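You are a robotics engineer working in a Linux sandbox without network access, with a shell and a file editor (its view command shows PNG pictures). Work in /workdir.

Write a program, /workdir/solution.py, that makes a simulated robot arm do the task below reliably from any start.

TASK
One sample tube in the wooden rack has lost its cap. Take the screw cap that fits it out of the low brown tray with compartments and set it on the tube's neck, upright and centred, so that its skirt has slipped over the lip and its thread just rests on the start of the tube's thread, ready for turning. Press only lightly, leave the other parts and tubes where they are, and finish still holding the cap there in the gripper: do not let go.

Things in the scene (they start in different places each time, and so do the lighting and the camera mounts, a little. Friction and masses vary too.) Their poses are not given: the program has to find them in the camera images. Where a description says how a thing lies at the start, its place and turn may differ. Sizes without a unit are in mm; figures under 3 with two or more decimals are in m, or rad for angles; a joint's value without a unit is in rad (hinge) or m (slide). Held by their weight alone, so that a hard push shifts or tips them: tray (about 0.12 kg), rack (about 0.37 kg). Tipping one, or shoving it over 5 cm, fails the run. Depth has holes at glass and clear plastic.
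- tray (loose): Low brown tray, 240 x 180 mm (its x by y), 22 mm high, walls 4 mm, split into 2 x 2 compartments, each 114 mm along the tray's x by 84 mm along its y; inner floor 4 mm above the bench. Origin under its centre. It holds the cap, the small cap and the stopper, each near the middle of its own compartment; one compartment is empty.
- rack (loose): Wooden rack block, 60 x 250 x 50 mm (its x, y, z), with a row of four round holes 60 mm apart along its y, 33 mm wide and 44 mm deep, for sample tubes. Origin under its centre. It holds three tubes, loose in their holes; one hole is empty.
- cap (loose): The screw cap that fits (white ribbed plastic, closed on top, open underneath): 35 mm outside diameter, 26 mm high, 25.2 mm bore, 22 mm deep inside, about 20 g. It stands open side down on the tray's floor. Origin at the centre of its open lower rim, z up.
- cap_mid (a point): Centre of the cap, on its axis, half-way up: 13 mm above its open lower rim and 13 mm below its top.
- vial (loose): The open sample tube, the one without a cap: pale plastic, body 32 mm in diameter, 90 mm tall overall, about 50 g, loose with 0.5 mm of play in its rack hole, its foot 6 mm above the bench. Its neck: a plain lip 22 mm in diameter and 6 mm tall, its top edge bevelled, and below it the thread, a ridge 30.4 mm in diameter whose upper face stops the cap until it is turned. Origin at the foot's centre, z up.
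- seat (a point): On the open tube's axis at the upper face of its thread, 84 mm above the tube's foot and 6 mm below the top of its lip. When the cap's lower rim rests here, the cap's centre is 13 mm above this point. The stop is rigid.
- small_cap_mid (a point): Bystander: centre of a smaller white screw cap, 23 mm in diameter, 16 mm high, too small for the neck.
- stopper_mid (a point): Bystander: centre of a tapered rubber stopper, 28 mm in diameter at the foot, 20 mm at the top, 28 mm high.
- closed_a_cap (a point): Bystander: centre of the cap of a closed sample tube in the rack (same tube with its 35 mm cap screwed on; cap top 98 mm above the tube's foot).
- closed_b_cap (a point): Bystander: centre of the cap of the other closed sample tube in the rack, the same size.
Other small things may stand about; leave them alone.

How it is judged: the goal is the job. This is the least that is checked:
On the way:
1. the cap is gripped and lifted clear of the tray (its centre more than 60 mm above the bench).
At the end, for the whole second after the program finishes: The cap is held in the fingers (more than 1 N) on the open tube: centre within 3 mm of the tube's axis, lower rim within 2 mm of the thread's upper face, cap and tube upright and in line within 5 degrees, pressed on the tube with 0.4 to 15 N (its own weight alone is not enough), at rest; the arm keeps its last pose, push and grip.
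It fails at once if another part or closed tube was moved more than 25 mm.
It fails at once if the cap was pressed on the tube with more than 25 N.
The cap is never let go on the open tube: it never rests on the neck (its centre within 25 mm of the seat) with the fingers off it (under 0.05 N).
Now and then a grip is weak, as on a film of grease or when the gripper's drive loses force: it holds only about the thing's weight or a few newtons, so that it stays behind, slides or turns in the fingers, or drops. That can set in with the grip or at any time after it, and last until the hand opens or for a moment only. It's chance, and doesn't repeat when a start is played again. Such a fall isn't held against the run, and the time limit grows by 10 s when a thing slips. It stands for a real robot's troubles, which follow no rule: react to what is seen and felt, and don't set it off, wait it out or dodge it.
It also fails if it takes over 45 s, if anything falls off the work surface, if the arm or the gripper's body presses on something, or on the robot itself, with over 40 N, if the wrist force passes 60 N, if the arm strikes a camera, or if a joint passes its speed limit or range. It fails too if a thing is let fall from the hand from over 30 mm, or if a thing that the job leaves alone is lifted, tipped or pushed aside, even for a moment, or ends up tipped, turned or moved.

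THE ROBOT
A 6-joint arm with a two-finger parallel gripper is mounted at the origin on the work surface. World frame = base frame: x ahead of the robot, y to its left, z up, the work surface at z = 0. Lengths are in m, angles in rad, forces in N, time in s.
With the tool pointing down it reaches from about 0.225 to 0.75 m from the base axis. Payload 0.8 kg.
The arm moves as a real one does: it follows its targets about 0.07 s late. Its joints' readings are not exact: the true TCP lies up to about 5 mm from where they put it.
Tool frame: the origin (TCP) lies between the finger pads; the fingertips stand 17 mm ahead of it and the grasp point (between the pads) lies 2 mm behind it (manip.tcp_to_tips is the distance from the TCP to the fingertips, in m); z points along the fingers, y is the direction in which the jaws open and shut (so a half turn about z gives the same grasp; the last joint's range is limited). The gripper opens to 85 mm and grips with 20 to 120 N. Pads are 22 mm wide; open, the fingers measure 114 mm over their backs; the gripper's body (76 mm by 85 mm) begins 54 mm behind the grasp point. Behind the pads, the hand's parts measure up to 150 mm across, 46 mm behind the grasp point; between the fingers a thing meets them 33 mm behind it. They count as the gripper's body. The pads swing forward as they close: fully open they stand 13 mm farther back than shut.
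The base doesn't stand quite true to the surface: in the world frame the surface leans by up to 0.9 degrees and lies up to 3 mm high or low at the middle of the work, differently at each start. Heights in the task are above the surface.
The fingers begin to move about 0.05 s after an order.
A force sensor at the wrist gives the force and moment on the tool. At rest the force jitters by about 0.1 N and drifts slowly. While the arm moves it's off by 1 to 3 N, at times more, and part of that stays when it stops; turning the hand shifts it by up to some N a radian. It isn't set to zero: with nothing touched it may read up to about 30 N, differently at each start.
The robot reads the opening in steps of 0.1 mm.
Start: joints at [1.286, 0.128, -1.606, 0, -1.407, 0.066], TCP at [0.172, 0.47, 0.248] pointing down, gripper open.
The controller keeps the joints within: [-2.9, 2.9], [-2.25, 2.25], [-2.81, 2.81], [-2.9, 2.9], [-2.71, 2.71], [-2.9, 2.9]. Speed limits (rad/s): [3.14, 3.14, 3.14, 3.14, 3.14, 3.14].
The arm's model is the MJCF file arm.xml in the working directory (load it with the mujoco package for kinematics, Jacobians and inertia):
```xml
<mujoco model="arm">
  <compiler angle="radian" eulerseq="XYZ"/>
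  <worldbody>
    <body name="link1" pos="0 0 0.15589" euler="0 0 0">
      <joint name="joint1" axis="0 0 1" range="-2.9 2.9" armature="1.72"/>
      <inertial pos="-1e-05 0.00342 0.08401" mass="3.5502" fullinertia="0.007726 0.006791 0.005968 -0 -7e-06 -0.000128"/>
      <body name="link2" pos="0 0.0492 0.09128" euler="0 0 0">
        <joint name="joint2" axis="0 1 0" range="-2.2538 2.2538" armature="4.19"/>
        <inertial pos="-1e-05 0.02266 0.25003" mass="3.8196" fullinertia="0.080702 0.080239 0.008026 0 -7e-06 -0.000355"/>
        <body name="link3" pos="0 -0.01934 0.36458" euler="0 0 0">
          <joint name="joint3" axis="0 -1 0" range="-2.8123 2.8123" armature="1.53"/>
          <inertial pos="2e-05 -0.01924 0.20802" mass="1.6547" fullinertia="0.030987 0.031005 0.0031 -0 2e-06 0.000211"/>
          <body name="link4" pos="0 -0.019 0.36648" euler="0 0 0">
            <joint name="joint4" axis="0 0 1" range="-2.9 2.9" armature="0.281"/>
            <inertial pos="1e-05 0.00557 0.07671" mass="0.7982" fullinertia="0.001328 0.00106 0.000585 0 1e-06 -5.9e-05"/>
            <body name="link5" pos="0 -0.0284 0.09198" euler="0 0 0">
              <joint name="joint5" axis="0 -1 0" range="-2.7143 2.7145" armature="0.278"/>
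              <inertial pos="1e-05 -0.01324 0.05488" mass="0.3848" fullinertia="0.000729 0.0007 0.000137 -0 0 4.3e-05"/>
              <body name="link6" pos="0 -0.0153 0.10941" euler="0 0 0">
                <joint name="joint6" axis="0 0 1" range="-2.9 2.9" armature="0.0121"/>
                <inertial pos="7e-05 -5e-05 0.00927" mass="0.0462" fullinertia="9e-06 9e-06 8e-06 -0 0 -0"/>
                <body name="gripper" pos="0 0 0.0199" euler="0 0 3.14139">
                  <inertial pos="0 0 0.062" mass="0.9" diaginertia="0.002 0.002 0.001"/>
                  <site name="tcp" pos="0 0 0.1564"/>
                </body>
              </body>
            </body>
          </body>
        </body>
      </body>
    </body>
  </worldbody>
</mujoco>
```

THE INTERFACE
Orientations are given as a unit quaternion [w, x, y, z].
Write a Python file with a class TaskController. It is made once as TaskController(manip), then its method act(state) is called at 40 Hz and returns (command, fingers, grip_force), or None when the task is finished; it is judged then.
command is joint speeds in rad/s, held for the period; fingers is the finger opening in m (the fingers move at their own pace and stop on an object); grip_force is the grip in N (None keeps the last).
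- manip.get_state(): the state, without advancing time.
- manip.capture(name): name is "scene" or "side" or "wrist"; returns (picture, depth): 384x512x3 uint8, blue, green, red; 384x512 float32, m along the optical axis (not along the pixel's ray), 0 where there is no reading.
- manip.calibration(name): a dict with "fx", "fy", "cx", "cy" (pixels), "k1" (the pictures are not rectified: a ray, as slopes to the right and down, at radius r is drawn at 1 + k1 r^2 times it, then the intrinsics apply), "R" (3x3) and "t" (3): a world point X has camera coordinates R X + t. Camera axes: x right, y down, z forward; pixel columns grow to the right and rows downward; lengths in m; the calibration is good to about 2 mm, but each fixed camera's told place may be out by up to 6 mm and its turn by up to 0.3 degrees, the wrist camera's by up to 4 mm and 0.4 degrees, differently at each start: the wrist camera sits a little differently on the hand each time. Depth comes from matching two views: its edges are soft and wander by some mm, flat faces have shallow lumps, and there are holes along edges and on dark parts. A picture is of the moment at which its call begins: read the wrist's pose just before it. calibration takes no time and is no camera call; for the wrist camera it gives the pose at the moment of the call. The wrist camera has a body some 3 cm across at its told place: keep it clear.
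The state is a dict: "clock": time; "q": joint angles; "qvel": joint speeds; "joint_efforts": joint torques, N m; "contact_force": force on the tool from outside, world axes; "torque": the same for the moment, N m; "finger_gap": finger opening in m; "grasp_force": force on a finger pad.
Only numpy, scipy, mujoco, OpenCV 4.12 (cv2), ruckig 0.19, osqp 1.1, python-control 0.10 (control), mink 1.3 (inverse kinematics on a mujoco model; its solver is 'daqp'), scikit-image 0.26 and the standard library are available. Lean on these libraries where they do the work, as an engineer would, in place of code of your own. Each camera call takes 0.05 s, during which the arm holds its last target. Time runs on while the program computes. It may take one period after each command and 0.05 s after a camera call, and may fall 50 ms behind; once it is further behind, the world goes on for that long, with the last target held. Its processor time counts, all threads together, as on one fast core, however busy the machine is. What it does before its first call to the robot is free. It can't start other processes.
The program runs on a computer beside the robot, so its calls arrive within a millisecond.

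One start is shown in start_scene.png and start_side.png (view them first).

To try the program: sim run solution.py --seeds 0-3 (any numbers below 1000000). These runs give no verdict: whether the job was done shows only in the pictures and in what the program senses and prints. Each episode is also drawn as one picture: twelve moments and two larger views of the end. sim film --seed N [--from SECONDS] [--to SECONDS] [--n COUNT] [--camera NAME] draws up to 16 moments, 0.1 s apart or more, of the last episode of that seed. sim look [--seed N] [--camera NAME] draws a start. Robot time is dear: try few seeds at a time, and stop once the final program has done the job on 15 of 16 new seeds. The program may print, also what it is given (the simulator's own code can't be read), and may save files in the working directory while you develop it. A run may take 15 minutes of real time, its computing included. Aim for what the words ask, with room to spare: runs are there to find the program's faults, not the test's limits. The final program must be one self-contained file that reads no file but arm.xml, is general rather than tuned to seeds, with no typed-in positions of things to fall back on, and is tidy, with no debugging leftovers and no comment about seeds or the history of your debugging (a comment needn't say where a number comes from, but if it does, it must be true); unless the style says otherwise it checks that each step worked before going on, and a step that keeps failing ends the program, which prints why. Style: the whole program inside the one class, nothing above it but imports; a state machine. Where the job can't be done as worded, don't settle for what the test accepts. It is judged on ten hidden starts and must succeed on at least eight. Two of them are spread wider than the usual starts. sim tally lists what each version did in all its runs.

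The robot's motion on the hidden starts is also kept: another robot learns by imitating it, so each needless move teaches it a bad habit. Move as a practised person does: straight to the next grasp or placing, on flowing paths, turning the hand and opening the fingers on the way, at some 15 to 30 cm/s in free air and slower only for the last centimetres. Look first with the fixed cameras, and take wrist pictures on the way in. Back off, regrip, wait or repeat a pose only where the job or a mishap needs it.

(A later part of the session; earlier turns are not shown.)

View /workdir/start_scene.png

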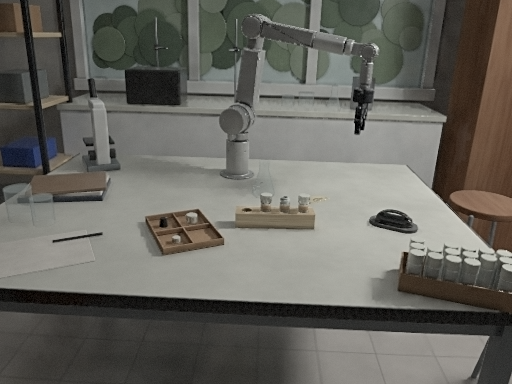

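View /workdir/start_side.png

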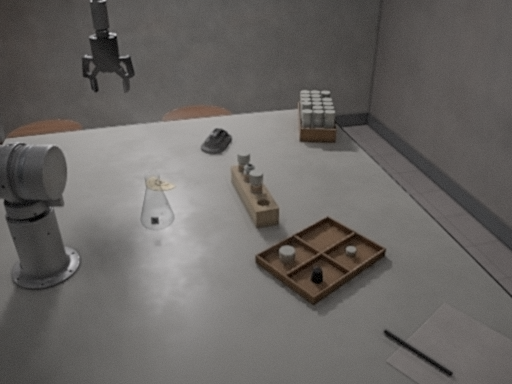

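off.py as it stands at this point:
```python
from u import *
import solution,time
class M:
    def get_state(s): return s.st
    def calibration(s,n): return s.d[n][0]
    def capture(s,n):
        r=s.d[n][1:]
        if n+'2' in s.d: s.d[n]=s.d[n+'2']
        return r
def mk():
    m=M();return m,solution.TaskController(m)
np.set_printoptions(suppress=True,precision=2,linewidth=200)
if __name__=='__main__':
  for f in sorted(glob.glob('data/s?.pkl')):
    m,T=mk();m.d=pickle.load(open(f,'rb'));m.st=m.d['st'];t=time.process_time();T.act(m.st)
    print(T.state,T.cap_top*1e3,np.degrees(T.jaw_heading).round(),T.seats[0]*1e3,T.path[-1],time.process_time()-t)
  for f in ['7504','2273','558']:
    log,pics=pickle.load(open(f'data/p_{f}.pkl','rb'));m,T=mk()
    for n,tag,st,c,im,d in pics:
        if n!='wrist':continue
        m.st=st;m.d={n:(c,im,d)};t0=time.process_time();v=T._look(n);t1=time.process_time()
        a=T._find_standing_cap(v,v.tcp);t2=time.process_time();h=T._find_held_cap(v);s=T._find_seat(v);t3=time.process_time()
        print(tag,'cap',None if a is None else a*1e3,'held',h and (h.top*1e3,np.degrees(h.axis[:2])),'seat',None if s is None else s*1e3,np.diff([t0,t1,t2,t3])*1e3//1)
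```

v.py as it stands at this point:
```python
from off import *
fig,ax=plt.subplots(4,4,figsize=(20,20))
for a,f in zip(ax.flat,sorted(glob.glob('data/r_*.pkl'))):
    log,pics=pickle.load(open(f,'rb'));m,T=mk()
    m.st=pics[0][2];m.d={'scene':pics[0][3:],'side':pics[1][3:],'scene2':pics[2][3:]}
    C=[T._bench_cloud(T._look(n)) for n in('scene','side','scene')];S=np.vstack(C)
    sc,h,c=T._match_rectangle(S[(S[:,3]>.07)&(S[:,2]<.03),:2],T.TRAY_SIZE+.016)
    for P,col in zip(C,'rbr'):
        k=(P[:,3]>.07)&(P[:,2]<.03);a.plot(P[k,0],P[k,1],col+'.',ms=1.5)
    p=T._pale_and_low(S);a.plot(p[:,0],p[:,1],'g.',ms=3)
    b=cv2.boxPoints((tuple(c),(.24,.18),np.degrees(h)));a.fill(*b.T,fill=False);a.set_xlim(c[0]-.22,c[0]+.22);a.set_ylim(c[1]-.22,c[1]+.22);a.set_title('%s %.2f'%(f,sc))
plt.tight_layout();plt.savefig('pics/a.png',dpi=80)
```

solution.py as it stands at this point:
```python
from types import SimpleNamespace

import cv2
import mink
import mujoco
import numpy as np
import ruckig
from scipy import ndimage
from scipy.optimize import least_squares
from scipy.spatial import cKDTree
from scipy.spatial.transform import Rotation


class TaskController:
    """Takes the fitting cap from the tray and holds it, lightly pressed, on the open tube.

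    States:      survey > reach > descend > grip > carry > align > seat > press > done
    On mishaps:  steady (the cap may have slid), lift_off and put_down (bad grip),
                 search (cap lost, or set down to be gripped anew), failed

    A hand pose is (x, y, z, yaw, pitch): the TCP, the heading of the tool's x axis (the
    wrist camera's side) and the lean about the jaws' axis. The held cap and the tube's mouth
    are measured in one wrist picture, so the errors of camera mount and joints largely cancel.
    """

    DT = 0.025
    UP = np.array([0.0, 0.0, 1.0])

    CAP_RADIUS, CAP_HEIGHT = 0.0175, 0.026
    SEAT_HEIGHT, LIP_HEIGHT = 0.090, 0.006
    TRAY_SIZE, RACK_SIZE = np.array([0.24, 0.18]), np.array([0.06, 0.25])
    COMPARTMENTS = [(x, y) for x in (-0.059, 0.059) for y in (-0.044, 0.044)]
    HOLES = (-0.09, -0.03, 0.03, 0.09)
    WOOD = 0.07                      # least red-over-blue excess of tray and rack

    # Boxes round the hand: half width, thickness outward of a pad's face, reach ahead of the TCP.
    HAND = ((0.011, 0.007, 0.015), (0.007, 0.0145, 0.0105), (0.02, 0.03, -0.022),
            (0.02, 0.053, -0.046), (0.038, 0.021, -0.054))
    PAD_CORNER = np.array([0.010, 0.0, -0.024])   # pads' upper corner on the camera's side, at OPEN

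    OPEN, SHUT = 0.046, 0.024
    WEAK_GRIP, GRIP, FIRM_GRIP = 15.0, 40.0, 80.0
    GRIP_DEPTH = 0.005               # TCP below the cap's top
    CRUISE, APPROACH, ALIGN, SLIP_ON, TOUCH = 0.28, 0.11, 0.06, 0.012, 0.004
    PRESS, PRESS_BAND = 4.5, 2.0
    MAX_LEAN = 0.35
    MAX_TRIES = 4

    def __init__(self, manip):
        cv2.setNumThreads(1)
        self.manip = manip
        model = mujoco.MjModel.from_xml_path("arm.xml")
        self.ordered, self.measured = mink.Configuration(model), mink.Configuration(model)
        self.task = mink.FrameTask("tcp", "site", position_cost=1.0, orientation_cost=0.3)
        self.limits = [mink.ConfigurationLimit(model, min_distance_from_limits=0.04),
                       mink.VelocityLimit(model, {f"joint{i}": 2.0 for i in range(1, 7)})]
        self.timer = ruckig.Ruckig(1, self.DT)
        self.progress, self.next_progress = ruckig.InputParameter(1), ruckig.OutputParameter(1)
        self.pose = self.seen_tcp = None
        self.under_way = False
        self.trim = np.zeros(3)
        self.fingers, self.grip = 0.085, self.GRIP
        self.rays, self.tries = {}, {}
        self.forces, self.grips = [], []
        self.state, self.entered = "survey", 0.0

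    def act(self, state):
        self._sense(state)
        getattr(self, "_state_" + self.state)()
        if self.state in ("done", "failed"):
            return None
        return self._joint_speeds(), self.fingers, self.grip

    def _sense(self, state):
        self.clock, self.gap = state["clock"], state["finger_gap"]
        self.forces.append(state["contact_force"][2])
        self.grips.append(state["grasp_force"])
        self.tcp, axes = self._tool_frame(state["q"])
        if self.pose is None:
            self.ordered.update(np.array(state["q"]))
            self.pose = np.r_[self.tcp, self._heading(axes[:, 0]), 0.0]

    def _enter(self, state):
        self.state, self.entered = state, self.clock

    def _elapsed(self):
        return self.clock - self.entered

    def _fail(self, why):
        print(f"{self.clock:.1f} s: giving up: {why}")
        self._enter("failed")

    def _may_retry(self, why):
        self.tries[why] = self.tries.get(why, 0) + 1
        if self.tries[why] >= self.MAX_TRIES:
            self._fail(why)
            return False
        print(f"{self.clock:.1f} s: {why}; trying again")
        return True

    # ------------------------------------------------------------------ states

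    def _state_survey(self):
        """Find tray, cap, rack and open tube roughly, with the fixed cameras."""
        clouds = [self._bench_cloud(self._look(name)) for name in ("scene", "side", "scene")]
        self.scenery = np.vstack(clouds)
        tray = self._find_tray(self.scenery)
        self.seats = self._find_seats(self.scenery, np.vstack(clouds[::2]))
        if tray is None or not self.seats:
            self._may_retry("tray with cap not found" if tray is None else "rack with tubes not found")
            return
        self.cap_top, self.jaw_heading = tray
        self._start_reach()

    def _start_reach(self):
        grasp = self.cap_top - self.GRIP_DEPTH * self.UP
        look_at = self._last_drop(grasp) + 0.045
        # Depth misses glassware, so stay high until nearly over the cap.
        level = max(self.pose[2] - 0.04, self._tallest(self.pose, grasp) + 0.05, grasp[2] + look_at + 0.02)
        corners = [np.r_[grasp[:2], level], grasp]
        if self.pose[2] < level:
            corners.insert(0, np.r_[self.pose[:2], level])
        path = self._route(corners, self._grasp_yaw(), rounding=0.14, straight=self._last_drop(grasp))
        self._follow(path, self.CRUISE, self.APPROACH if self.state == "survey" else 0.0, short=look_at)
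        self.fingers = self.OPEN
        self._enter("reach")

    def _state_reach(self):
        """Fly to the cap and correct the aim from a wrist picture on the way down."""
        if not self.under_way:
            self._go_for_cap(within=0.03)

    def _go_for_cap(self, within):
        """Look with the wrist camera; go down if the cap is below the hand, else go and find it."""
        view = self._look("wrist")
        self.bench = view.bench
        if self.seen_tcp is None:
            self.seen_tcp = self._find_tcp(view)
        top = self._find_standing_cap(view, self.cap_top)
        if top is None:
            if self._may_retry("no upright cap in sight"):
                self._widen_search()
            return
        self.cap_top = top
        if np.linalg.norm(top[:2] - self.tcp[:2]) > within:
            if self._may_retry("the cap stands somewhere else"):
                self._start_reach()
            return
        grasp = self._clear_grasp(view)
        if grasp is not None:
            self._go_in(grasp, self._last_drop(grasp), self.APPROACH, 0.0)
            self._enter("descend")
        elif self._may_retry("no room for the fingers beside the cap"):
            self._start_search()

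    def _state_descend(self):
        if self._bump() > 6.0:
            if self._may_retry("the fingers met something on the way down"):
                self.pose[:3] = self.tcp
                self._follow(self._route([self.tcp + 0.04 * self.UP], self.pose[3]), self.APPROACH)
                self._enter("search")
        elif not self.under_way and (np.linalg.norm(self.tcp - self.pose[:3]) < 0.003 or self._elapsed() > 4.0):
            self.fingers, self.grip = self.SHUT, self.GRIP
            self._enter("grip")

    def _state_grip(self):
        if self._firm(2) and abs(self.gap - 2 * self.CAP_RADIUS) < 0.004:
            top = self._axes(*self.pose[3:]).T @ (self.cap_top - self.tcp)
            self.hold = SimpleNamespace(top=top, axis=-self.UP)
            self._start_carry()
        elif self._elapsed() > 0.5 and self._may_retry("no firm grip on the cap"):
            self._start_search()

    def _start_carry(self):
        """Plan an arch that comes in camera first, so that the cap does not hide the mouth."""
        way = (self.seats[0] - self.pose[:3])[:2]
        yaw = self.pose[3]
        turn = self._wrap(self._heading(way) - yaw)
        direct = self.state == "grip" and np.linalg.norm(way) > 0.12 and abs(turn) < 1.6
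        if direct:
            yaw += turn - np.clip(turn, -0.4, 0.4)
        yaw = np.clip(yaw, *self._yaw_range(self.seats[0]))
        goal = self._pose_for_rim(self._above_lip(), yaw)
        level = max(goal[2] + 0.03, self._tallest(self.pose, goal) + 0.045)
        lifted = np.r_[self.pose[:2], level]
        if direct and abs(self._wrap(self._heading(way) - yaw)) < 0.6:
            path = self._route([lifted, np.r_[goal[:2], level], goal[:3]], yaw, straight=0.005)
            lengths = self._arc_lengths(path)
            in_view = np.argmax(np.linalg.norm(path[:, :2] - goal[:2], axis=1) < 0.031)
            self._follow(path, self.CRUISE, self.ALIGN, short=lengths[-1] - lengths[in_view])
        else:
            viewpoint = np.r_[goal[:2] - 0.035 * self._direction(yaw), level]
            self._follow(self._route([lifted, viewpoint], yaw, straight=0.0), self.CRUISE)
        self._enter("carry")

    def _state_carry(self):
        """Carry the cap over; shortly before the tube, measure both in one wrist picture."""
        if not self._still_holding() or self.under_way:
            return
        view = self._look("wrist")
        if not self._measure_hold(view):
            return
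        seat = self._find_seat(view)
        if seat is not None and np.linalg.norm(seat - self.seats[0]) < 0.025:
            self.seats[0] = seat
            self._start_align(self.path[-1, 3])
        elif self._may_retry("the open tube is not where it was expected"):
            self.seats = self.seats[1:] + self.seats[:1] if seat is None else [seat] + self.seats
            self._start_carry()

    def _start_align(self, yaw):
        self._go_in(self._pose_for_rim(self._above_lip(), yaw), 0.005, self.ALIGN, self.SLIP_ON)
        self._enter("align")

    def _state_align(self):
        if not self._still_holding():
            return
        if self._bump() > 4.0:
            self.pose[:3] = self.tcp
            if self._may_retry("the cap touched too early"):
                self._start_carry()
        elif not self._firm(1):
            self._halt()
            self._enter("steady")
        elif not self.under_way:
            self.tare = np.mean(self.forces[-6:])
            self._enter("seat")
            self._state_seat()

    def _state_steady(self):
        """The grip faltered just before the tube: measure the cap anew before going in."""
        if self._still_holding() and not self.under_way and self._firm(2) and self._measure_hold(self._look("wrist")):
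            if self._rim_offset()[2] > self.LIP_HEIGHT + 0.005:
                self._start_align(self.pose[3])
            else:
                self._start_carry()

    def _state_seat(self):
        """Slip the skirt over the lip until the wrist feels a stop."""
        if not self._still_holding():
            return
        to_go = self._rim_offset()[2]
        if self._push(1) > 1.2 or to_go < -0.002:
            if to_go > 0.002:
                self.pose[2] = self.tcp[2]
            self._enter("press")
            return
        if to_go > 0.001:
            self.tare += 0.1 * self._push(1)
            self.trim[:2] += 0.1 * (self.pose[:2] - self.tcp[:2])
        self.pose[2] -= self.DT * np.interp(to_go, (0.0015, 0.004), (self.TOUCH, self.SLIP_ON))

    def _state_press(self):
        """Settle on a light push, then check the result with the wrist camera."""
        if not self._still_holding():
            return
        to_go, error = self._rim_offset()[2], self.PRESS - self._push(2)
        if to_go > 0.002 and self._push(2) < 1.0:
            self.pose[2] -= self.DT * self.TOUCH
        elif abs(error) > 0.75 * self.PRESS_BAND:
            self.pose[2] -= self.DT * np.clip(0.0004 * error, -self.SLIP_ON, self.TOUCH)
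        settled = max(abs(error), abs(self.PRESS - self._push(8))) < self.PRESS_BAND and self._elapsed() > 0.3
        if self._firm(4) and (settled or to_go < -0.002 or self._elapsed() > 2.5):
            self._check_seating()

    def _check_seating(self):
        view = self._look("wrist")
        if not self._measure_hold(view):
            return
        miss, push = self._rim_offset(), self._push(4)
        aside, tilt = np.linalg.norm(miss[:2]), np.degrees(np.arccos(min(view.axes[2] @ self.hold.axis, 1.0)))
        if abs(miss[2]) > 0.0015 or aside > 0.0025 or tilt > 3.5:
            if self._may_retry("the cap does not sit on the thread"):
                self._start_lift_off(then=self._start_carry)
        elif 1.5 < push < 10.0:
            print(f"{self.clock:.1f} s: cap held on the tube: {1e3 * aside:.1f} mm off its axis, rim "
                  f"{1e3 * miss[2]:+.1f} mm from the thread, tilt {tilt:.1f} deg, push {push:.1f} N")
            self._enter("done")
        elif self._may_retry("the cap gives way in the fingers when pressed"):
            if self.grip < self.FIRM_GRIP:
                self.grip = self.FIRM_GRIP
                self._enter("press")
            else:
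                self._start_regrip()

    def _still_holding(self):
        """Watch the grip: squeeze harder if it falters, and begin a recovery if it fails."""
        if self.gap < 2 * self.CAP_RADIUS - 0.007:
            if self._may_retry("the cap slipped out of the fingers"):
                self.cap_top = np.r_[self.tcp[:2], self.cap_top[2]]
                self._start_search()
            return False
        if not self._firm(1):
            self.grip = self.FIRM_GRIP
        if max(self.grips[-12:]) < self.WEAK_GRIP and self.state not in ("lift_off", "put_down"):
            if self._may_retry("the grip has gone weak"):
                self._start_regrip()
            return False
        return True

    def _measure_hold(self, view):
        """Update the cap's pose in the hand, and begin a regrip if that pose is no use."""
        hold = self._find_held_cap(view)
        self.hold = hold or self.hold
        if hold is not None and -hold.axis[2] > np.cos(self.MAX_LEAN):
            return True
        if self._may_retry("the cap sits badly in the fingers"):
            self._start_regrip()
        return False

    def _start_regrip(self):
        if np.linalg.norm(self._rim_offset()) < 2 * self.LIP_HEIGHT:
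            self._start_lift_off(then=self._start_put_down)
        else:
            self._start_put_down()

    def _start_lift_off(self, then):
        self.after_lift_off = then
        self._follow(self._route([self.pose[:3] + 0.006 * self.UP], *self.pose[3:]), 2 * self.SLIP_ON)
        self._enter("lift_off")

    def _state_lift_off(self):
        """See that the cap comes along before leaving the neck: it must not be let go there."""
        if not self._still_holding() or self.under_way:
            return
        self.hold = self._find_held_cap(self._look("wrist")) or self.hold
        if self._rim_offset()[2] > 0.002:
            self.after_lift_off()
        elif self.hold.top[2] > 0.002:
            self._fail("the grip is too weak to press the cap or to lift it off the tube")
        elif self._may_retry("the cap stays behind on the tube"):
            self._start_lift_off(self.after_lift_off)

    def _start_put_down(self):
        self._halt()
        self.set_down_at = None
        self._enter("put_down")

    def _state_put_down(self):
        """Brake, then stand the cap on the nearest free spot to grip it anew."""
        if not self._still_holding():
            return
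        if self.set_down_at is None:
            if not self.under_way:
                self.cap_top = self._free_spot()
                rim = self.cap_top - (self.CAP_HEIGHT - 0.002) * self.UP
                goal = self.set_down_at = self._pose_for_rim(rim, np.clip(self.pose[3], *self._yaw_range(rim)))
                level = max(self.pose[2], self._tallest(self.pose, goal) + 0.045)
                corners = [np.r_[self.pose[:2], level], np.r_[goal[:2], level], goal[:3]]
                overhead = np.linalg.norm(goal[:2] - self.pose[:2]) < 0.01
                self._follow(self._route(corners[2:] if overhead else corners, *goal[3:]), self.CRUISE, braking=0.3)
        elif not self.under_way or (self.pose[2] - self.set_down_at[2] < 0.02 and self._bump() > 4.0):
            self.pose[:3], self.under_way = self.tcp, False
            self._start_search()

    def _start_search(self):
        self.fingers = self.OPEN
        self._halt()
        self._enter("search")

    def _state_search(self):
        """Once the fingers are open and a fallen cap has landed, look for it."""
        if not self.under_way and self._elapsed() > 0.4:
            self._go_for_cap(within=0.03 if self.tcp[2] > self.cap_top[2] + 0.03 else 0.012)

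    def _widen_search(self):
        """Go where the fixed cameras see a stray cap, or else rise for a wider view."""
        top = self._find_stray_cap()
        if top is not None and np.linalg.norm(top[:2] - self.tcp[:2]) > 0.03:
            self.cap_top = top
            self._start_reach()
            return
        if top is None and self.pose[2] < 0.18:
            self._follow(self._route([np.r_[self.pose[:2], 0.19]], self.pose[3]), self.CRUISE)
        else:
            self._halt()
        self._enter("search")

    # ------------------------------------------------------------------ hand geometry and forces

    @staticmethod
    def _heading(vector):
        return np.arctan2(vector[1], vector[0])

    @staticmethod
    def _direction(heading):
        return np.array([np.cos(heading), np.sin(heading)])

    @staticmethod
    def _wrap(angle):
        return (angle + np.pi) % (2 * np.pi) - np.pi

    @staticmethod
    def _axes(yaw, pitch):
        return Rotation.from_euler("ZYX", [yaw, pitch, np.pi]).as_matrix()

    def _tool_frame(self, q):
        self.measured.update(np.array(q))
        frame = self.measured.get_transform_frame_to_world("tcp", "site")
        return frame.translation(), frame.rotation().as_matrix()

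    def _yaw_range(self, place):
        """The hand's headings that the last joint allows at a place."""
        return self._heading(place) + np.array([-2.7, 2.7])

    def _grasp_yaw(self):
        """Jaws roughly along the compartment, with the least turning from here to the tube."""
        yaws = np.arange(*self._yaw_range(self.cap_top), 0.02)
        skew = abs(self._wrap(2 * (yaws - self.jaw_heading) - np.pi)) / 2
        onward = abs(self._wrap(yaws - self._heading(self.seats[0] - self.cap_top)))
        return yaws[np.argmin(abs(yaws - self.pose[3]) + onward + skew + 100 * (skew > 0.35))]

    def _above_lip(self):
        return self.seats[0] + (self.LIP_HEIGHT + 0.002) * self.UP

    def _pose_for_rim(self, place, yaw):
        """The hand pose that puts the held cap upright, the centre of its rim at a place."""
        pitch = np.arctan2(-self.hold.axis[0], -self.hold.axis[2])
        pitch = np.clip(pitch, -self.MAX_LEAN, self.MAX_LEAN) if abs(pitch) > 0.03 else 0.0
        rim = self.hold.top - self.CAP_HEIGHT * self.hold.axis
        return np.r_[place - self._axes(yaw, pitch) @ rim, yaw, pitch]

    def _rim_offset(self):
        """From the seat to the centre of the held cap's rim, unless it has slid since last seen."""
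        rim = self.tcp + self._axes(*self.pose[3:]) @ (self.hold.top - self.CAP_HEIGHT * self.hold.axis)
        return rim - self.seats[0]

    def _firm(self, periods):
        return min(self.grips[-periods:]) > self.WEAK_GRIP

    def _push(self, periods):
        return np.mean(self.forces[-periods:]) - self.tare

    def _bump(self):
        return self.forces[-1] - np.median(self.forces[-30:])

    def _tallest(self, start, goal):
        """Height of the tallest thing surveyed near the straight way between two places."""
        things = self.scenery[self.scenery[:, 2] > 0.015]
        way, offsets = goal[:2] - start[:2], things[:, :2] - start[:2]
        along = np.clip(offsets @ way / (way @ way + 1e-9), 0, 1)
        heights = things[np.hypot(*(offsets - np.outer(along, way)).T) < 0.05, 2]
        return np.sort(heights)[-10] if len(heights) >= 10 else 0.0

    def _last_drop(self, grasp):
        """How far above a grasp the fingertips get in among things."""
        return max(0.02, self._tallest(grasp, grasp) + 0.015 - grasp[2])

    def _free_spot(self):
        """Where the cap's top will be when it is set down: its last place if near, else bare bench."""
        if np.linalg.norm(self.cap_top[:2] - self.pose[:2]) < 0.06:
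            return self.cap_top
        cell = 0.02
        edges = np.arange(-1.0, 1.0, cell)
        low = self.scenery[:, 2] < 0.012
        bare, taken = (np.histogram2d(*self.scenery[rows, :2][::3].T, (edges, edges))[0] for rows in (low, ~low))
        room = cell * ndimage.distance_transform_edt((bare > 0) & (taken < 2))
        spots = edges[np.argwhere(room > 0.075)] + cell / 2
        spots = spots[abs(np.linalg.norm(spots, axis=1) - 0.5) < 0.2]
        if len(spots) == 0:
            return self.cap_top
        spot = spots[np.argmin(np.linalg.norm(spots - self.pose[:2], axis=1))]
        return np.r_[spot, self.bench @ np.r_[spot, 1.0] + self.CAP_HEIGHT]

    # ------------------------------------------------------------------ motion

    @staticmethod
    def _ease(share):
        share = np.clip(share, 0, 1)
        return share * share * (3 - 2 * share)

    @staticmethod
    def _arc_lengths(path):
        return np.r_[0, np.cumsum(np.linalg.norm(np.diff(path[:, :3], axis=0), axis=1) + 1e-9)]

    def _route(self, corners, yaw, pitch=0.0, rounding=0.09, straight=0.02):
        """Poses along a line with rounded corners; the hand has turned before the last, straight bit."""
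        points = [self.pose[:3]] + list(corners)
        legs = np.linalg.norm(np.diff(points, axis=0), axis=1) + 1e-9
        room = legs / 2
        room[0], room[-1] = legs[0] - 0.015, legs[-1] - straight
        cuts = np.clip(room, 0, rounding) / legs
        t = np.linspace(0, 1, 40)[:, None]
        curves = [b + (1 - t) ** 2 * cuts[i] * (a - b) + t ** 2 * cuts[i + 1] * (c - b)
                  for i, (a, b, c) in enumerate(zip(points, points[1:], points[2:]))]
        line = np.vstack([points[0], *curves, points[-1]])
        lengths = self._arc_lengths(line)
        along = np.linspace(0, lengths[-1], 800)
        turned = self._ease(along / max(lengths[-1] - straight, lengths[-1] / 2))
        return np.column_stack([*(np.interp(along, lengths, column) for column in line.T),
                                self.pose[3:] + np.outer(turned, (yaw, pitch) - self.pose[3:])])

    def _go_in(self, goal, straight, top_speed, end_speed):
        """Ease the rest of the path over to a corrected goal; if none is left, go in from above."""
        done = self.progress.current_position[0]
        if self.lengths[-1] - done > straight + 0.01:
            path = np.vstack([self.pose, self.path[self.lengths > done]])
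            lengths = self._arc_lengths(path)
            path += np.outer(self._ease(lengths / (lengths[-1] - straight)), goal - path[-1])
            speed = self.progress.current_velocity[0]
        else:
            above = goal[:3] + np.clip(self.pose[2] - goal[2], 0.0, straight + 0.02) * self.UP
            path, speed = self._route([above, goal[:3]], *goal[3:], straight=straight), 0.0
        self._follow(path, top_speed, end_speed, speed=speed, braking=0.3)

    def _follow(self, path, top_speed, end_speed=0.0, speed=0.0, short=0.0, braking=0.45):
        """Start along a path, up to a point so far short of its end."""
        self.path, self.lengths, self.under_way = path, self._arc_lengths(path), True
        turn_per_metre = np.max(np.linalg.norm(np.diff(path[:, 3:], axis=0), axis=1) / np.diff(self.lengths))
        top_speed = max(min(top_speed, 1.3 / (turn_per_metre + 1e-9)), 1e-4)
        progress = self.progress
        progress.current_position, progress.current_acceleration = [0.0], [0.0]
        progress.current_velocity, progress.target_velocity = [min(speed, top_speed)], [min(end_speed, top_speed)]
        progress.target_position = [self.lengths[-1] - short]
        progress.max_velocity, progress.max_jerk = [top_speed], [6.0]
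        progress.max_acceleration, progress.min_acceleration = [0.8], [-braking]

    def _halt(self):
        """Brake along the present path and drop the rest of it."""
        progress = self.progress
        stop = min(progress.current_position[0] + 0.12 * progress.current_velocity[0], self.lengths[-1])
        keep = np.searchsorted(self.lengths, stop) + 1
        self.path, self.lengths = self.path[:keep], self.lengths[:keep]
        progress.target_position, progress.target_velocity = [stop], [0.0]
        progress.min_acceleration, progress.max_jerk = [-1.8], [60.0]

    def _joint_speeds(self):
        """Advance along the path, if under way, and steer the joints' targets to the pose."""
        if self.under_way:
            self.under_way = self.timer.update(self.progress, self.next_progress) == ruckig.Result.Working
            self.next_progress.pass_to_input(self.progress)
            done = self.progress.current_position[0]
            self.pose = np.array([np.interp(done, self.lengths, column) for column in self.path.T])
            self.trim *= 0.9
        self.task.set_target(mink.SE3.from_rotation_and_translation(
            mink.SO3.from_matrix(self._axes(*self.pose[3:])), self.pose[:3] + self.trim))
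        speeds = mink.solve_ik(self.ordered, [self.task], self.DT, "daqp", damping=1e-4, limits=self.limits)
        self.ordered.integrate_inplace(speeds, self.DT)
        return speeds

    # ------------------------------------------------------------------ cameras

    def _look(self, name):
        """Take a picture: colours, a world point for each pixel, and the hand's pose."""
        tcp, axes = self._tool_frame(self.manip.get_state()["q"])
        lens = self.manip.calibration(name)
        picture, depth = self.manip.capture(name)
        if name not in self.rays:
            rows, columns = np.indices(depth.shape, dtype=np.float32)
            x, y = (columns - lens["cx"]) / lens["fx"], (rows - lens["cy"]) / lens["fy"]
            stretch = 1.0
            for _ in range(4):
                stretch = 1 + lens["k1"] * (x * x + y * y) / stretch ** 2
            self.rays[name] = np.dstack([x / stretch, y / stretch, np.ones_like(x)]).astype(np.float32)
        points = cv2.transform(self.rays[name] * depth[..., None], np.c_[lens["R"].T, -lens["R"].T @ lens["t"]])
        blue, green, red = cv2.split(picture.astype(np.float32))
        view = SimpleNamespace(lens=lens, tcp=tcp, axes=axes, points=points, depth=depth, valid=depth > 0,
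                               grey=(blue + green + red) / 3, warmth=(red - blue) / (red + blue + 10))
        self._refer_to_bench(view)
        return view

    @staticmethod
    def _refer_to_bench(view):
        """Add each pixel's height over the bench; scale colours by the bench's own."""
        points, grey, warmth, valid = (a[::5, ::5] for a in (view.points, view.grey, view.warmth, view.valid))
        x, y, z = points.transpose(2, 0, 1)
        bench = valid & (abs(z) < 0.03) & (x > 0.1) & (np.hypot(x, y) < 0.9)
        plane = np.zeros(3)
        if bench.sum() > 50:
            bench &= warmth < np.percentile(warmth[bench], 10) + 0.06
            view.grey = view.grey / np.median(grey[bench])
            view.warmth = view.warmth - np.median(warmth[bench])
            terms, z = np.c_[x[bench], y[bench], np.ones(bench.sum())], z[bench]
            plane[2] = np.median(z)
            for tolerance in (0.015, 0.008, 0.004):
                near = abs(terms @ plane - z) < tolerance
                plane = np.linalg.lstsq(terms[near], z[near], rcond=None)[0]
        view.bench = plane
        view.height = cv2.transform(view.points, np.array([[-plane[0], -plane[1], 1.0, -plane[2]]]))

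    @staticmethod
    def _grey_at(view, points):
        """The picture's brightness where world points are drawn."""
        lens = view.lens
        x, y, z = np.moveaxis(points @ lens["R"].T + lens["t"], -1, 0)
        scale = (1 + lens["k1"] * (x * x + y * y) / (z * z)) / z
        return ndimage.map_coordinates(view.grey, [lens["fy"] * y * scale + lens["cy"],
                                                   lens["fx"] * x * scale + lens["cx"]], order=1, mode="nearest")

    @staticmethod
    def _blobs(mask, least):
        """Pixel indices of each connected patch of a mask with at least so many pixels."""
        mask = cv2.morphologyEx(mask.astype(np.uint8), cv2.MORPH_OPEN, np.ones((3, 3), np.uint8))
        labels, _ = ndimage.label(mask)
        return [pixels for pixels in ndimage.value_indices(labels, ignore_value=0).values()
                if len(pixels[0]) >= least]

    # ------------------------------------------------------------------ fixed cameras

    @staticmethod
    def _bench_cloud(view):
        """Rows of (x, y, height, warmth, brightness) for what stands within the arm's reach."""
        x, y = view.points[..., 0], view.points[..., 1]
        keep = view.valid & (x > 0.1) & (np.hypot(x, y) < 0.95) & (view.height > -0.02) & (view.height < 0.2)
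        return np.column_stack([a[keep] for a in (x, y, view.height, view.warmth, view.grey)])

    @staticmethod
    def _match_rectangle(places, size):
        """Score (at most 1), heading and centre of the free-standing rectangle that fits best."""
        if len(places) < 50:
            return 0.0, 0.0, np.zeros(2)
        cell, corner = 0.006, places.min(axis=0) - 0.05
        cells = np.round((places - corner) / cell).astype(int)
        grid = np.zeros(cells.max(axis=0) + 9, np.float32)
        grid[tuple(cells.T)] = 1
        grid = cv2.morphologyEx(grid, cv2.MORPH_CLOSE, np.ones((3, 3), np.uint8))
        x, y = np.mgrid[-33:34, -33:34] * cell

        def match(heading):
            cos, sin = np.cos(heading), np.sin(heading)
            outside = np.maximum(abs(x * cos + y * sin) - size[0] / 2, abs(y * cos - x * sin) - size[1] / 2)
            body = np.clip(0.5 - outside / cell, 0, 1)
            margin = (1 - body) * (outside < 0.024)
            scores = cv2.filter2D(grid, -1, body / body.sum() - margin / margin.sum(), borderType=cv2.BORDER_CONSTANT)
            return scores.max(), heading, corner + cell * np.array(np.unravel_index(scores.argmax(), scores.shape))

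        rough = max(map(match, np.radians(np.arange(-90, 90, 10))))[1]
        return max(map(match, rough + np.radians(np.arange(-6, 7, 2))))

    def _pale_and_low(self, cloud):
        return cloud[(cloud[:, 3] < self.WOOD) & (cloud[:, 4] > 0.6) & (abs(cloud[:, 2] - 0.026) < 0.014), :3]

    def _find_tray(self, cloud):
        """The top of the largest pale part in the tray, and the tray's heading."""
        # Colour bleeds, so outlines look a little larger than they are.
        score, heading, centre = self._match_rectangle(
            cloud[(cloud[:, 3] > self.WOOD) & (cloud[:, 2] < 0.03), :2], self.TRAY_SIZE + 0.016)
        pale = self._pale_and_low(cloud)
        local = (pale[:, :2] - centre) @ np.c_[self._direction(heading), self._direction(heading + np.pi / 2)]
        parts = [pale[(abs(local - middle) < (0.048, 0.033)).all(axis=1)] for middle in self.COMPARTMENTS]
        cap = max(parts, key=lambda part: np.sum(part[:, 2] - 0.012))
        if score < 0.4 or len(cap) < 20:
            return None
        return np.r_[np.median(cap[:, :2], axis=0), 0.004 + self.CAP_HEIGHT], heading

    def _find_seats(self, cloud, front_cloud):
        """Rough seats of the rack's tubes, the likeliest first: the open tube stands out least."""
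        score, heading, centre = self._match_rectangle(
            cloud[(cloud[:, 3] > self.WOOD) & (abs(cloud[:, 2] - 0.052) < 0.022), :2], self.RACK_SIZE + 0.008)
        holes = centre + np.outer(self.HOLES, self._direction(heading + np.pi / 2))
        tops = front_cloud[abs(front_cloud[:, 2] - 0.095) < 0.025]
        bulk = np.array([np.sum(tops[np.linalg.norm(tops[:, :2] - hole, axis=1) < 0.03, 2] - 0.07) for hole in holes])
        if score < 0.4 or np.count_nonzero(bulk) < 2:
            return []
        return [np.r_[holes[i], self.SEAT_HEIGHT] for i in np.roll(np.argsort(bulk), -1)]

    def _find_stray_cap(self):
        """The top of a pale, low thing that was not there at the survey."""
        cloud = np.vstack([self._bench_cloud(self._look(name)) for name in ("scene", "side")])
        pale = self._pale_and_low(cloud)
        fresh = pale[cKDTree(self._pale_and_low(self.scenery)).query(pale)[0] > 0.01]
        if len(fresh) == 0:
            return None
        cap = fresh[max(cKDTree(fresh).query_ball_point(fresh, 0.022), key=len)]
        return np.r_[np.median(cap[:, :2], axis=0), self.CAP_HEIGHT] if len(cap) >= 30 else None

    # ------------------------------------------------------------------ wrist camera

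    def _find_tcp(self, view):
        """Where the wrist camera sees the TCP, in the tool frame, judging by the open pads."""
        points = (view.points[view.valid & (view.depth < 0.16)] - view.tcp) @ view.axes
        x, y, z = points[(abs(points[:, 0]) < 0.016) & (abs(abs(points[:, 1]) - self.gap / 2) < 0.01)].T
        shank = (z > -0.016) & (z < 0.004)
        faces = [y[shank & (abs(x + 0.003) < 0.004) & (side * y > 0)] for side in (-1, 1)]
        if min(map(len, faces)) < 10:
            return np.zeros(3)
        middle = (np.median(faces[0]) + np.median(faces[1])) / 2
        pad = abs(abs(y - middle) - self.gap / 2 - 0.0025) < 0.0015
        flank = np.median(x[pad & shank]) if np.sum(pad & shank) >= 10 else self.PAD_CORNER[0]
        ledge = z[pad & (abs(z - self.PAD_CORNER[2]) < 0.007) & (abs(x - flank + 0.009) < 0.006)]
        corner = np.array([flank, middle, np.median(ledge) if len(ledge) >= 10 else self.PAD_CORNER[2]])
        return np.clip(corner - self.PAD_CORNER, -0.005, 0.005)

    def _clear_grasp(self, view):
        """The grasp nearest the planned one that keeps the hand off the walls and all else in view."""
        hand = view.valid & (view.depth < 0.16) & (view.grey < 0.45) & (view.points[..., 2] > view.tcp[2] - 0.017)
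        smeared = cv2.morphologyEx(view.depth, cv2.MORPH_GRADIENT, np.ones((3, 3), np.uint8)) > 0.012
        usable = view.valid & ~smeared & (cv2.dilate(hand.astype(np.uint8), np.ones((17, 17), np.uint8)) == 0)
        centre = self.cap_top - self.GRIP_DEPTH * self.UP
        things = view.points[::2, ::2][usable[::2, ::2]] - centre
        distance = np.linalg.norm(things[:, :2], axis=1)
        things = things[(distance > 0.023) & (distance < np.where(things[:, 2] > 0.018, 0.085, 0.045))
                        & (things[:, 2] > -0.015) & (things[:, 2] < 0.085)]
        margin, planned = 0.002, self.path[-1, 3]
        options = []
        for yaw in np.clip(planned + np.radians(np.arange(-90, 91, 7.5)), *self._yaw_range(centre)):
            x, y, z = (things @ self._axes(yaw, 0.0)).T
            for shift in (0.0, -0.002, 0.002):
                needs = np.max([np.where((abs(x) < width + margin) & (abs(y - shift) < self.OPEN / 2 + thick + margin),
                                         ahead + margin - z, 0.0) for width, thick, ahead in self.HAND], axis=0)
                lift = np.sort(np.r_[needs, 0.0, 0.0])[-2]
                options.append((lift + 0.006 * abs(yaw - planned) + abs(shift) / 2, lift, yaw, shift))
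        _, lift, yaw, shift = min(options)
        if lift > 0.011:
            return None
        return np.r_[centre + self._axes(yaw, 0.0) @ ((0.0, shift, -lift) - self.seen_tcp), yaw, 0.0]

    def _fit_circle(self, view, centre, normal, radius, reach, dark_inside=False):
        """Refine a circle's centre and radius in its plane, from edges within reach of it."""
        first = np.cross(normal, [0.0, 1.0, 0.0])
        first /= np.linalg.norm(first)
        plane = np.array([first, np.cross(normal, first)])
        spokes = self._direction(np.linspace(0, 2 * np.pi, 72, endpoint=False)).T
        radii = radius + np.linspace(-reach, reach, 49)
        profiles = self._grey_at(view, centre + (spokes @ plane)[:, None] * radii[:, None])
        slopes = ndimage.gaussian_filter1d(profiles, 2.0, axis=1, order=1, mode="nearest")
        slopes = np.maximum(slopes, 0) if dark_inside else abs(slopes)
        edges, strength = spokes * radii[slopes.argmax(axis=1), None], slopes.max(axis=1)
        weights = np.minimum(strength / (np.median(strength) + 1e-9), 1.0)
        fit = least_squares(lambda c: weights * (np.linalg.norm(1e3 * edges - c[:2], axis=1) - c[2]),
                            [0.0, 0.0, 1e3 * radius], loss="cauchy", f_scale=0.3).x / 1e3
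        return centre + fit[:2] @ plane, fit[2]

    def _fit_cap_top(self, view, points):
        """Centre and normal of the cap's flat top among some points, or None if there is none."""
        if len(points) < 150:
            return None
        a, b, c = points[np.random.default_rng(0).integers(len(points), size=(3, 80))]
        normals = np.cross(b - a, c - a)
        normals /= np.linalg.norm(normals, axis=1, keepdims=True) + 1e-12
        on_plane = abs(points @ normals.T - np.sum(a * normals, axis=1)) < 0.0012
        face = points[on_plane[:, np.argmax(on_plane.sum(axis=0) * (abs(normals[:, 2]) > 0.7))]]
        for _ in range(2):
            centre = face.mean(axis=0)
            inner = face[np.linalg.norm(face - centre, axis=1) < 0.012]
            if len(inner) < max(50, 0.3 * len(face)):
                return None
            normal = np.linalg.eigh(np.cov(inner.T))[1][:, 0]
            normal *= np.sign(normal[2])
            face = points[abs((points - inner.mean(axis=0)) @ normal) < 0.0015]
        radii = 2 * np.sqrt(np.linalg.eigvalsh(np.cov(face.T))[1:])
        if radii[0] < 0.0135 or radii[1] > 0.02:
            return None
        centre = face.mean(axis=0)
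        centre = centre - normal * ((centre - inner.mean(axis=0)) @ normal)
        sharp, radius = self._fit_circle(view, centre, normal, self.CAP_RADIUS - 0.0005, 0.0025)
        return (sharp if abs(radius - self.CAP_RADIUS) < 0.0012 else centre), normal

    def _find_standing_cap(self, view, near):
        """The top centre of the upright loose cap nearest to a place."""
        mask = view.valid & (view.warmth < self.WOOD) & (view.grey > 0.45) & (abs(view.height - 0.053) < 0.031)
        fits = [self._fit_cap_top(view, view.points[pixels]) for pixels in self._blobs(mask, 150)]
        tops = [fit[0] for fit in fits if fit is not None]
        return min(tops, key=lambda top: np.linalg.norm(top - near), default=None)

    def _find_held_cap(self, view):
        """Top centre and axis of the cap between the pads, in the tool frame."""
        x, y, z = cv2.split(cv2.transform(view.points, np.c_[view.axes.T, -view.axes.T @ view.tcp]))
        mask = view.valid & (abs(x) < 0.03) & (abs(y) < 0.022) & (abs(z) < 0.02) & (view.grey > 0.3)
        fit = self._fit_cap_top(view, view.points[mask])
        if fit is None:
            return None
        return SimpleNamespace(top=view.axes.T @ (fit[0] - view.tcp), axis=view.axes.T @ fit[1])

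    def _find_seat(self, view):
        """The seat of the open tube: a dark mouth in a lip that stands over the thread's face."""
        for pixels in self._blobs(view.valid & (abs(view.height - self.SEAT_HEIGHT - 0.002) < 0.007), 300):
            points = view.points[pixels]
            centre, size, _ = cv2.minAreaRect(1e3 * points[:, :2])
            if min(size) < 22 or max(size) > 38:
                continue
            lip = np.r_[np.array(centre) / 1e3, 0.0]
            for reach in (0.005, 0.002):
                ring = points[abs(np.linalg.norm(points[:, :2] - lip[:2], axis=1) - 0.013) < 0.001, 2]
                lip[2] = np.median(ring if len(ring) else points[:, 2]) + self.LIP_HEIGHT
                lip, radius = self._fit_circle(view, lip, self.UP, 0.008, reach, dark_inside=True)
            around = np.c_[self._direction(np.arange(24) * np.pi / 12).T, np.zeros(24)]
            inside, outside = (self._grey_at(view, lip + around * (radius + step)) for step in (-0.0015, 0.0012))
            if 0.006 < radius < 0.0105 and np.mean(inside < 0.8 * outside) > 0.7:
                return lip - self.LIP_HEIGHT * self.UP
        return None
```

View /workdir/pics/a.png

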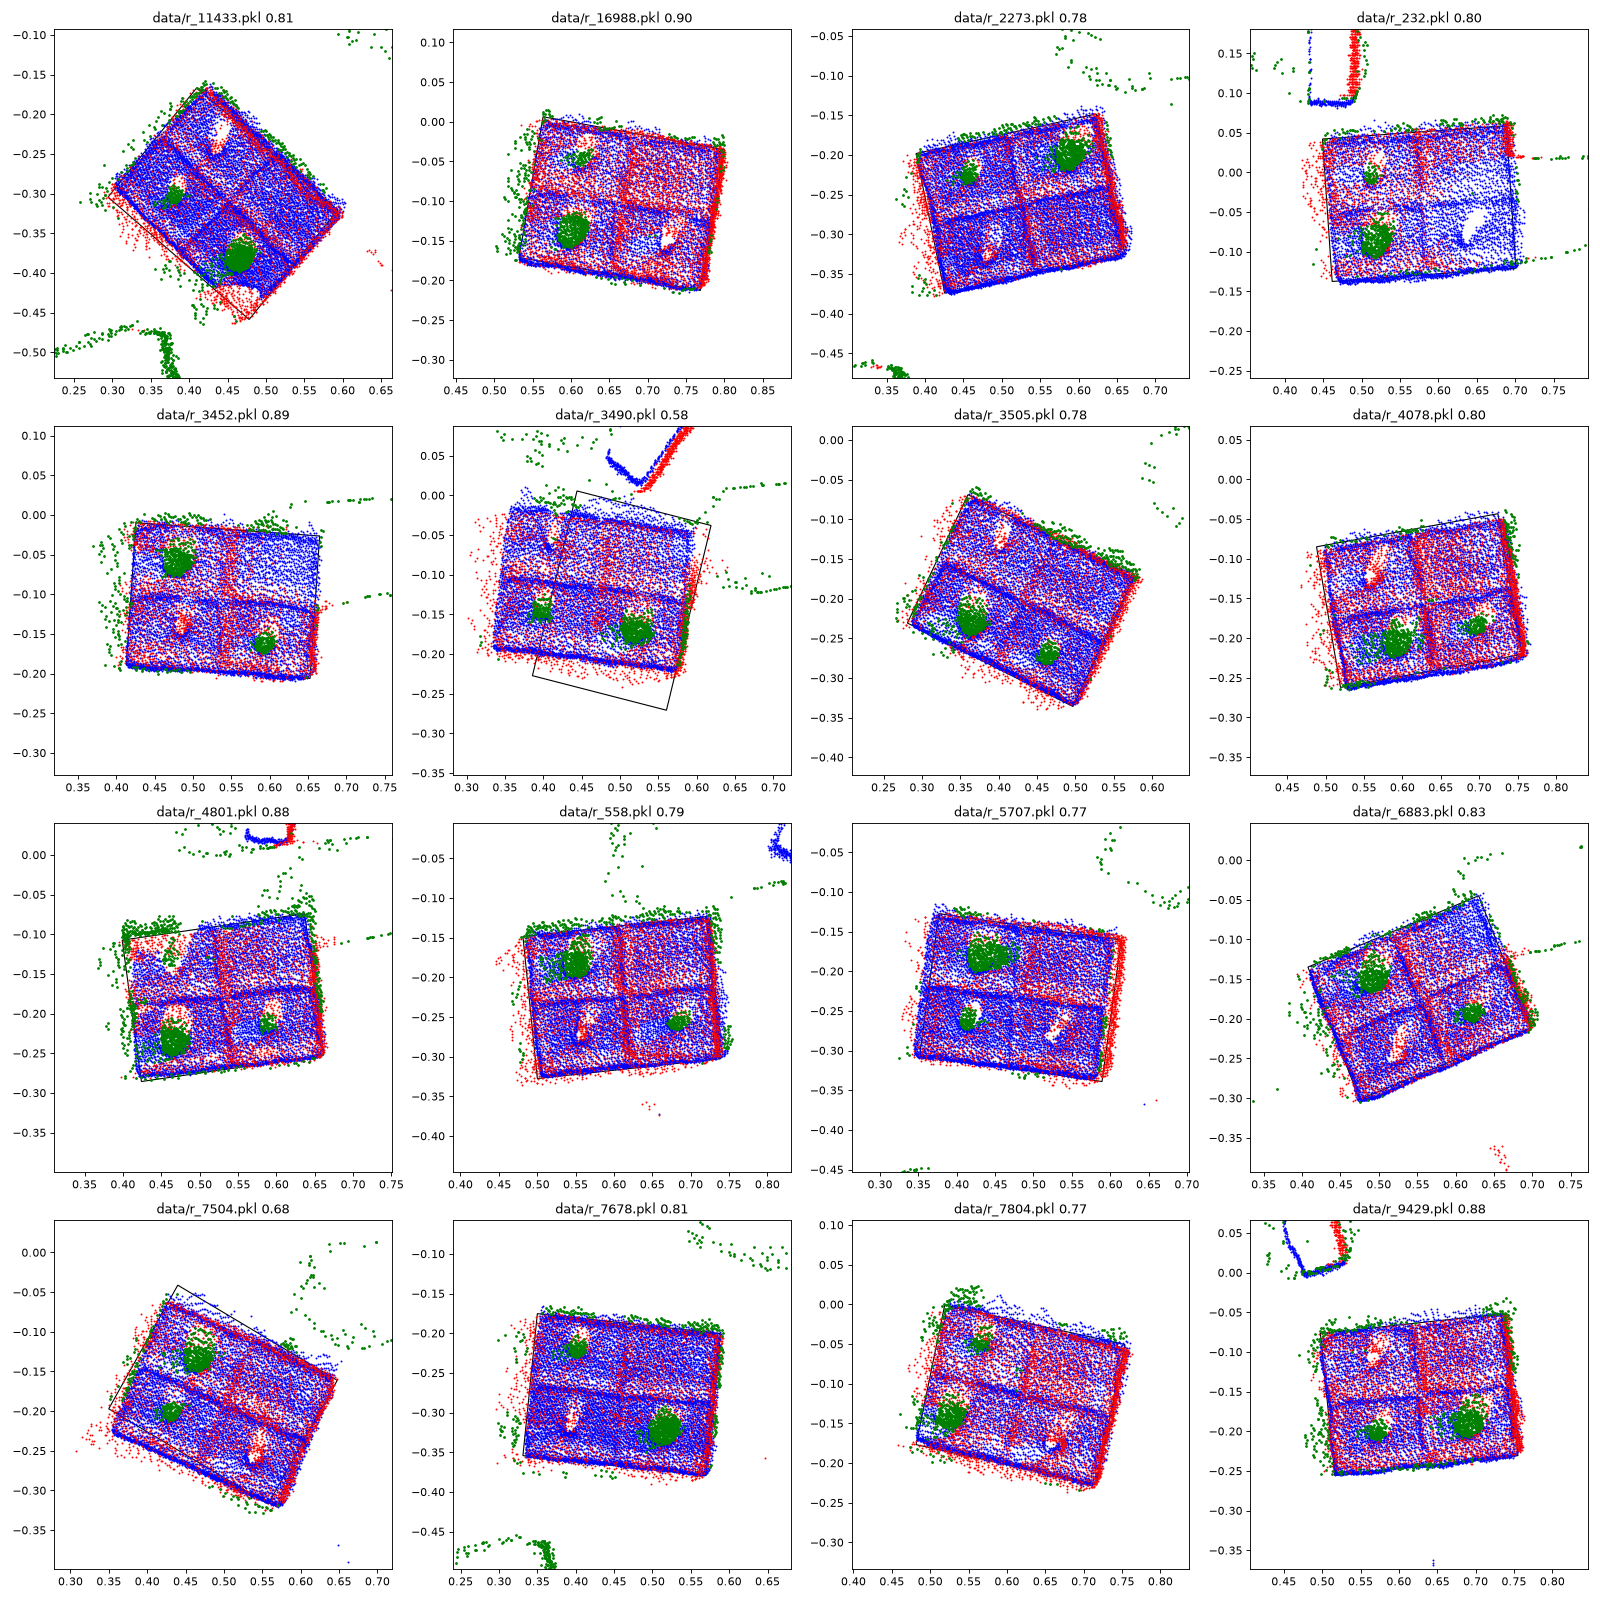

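```bash
cd /workdir; python3 - <<'E'
s=open('solution.py').read()
def rep(a,b):
    global s
    assert s.count(a)==1,a
    s=s.replace(a,b)
rep("body / body.sum() - margin / margin.sum(),","(body - margin) / body.sum(),")
rep("(cloud[:, 2] < 0.03), :2], self.TRAY_SIZE + 0.016)","(abs(cloud[:, 2] - 0.016) < 0.014), :2], self.TRAY_SIZE + 0.016)")
rep("np.sum(part[:, 2] - 0.012))","np.sum((part[:, 2] - 0.012) ** 2))")
rep("""        hand = view.valid & (view.depth < 0.16) & (view.grey < 0.45) & (view.points[..., 2] > view.tcp[2] - 0.017)
""","""        x, y, z = self._in_tool_frame(view)
        fingers = (abs(x) < 0.016) & (abs(abs(y) - self.gap / 2 - 0.004) < 0.009) & (z < 0.0)
        hand = view.valid & (fingers | ((abs(x) < 0.045) & (z < -0.02)))
""")
rep("""        usable = view.valid & ~smeared & (cv2.dilate(hand.astype(np.uint8), np.ones((17, 17), np.uint8)) == 0)
""","""        # The margin round the hand's pixels takes in the fingertips, which are drawn above them.
        usable = view.valid & ~smeared & (cv2.dilate(hand.astype(np.uint8), np.ones((51, 25), np.uint8)) == 0)
""")
rep("""        x, y, z = cv2.split(cv2.transform(view.points, np.c_[view.axes.T, -view.axes.T @ view.tcp]))
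""","""        x, y, z = self._in_tool_frame(view)
""")
rep("""        points = (view.points[view.valid & (view.depth < 0.16)] - view.tcp) @ view.axes
        x, y, z = points[(abs(points[:, 0]) < 0.016) & (abs(abs(points[:, 1]) - self.gap / 2) < 0.01)].T
""","""        x, y, z = self._in_tool_frame(view)
        near_pads = view.valid & (abs(x) < 0.016) & (abs(abs(y) - self.gap / 2) < 0.01)
        x, y, z = x[near_pads], y[near_pads], z[near_pads]
""")
rep("""    def _find_tcp(""","""    @staticmethod
    def _in_tool_frame(view):
        return cv2.split(cv2.transform(view.points, np.c_[view.axes.T, -view.axes.T @ view.tcp]))

    def _find_tcp(""")
rep("    WEAK_GRIP, GRIP, FIRM_GRIP = 15.0, 40.0, 80.0","    GRIP, WEAK_GRIP = 40.0, 15.0")
rep("self.fingers, self.grip = 0.085, self.GRIP","self.fingers = 0.085")
rep("self.fingers, self.grip = self.SHUT, self.GRIP","self.fingers = self.SHUT")
rep("self.fingers, self.grip\n","self.fingers, self.GRIP\n")
rep("""            if self.grip < self.FIRM_GRIP:
                self.grip = self.FIRM_GRIP
                self._enter("press")
            else:
                self._start_regrip()
""","""            self._start_regrip()
""")
rep("Watch the grip: squeeze harder if it falters, and begin a recovery if it fails.","Watch the grip, and begin a recovery if the cap is gone or the grip stays weak.")
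rep("""        if not self._firm(1):
            self.grip = self.FIRM_GRIP
        if max(self.grips[-12:]) <""","""        # Just after the lift it costs little to stand the cap down again, so react sooner there.
        periods = 4 if np.linalg.norm(self.tcp - self.cap_top) < 0.06 else 12
        if max(self.grips[-periods:]) <""")
rep("""            self._go_in(grasp, self._last_drop(grasp), self.APPROACH, 0.0)""","""            self._go_in(grasp, self._last_drop(grasp), self.APPROACH if self.state == "reach" else self.CRUISE, 0.0)""")
rep("""                self.pose[2] = self.tcp[2]
            self._enter("press")""","""                self.pose[2] = self.tcp[2]
            self.press_limit = min(to_go, 0.0) - 0.001
            self._enter("press")""")
rep("settled or to_go < -0.002 or","settled or to_go < self.press_limit or")
rep("""            self.pose[:3], self.under_way = self.tcp, False
            self._start_search()""","""            if self.under_way:
                self.pose[:3], self.under_way = self.tcp, False
            self._start_search()""")
open('solution.py','w').write(s)
E
cat > v.py <<'E'
from off import *
for f in sorted(glob.glob('data/r_*.pkl')):
    log,pics=pickle.load(open(f,'rb'));m,T=mk()
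    m.st=pics[0][2];m.d={'scene':pics[0][3:],'side':pics[1][3:],'scene2':pics[2][3:]}
    import sys;L={}
    def tr(fr,ev,a):
        if ev=='return' and fr.f_code.co_name in('_find_tray','_find_seats'):L[fr.f_code.co_name]=dict(fr.f_locals)
    sys.setprofile(tr);T.act(m.st);sys.setprofile(None);c0=T.cap_top;a=L['_find_tray'];b=L['_find_seats']
    w=np.sort([np.sum((p[:,2]-.012)**2) for p in a['parts']])
    print(f[7:12],'tray %.2f %d 2nd/1st %.2f'%(a['score'],np.degrees(a['heading']),w[-2]/w[-1]),'rack %.2f'%b['score'],b['bulk'],end=' ')
    for n,tag,st,c,im,d in pics:
        if n!='wrist' or tag not in('reach','search'):continue
        m.st=st;m.d={n:(c,im,d)};T.gap=st['finger_gap'];v=T._look(n)
        if T.seen_tcp is None:T.seen_tcp=T._find_tcp(v)
        T.cap_top=T._find_standing_cap(v,c0)
        if T.cap_top is None: print('nocap',end=' ');continue
        g=T._clear_grasp(v)
        print('NOROOM' if g is None else ((T._axes(*g[3:]).T@(g[:3]-T.cap_top)+T.seen_tcp)[1:]*1e3).round(1).tolist()+[int(np.degrees(g[3]-T.path[-1,3]))],end=' ')
    print()
E
OMP_NUM_THREADS=1 python3 v.py; cp v.py chk.py
```

```text
11433 tray 0.90 -40 2nd/1st 0.02 rack 0.74 [0.   0.84 2.43 2.83] [0.0, 5.0, 0] 
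16988 tray 0.93 -10 2nd/1st 0.01 rack 0.78 [0.   3.12 2.46 1.61] [-0.0, 5.0, 0] 
2273. tray 0.88 12 2nd/1st 0.04 rack 0.82 [0.   0.93 4.83 4.36] [-0.0, 5.0, 0] 
232.p tray 0.89 4 2nd/1st 0.01 rack 0.86 [0.   0.59 1.81 2.21] [-0.0, 5.0, 0] 
3452. tray 0.93 -4 2nd/1st 0.07 rack 0.74 [0.   0.36 1.78 1.78] [-0.0, 5.0, 0] 
3490. tray 0.79 -6 2nd/1st 0.05 rack 0.75 [0.   3.86 0.92 3.91] [-0.0, 5.0, 0] [-0.0, 5.0, 0] 
3505. tray 0.89 -27 2nd/1st 0.06 rack 0.77 [0.   2.7  0.82 2.75] [0.0, 5.0, 0] 
4078. tray 0.89 10 2nd/1st 0.04 rack 0.81 [0.   2.94 0.58 2.77] [0.0, 5.0, 0] [0.0, 5.0, 0] nocap [0.0, 5.0, 0] [0.0, 5.0, 0] 
4801. tray 0.91 6 2nd/1st 0.12 rack 0.88 [0.   0.88 3.08 3.28] [0.0, 5.0, 0] 
558.p tray 0.89 6 2nd/1st 0.07 rack 0.79 [0.   3.27 3.88 0.77] [0.0, 5.0, 0] [0.0, 5.0, 0] [0.0, 5.0, 0] 
5707. tray 0.88 -6 2nd/1st 0.04 rack 0.61 [0.   4.2  0.65 4.94] [-0.0, 5.0, 0] 
6883. tray 0.89 22 2nd/1st 0.11 rack 0.79 [0.   2.48 2.77 0.65] [0.0, 5.0, 0] [-0.0, 5.0, 0] 
7504. tray 0.85 -26 2nd/1st 0.15 rack 0.89 [0.   0.75 2.95 2.81] [-0.0, 5.0, 0] nocap nocap nocap nocap 
7678. tray 0.89 -6 2nd/1st 0.05 rack 0.78 [0.   3.58 3.09 1.06] [0.0, 5.0, 0] 
7804. tray 0.89 -12 2nd/1st 0.05 rack 0.85 [0.   3.22 1.21 3.17] [0.0, 5.0, 29] [0.0, 5.0, 29] [0.0, 5.0, 29] [0.0, 5.0, 29] 
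9429. tray 0.92 6 2nd/1st 0.04 rack 0.84 [0.   4.31 2.69 1.02] [0.0, 5.0, 0] [0.0, 5.0, 0]
```

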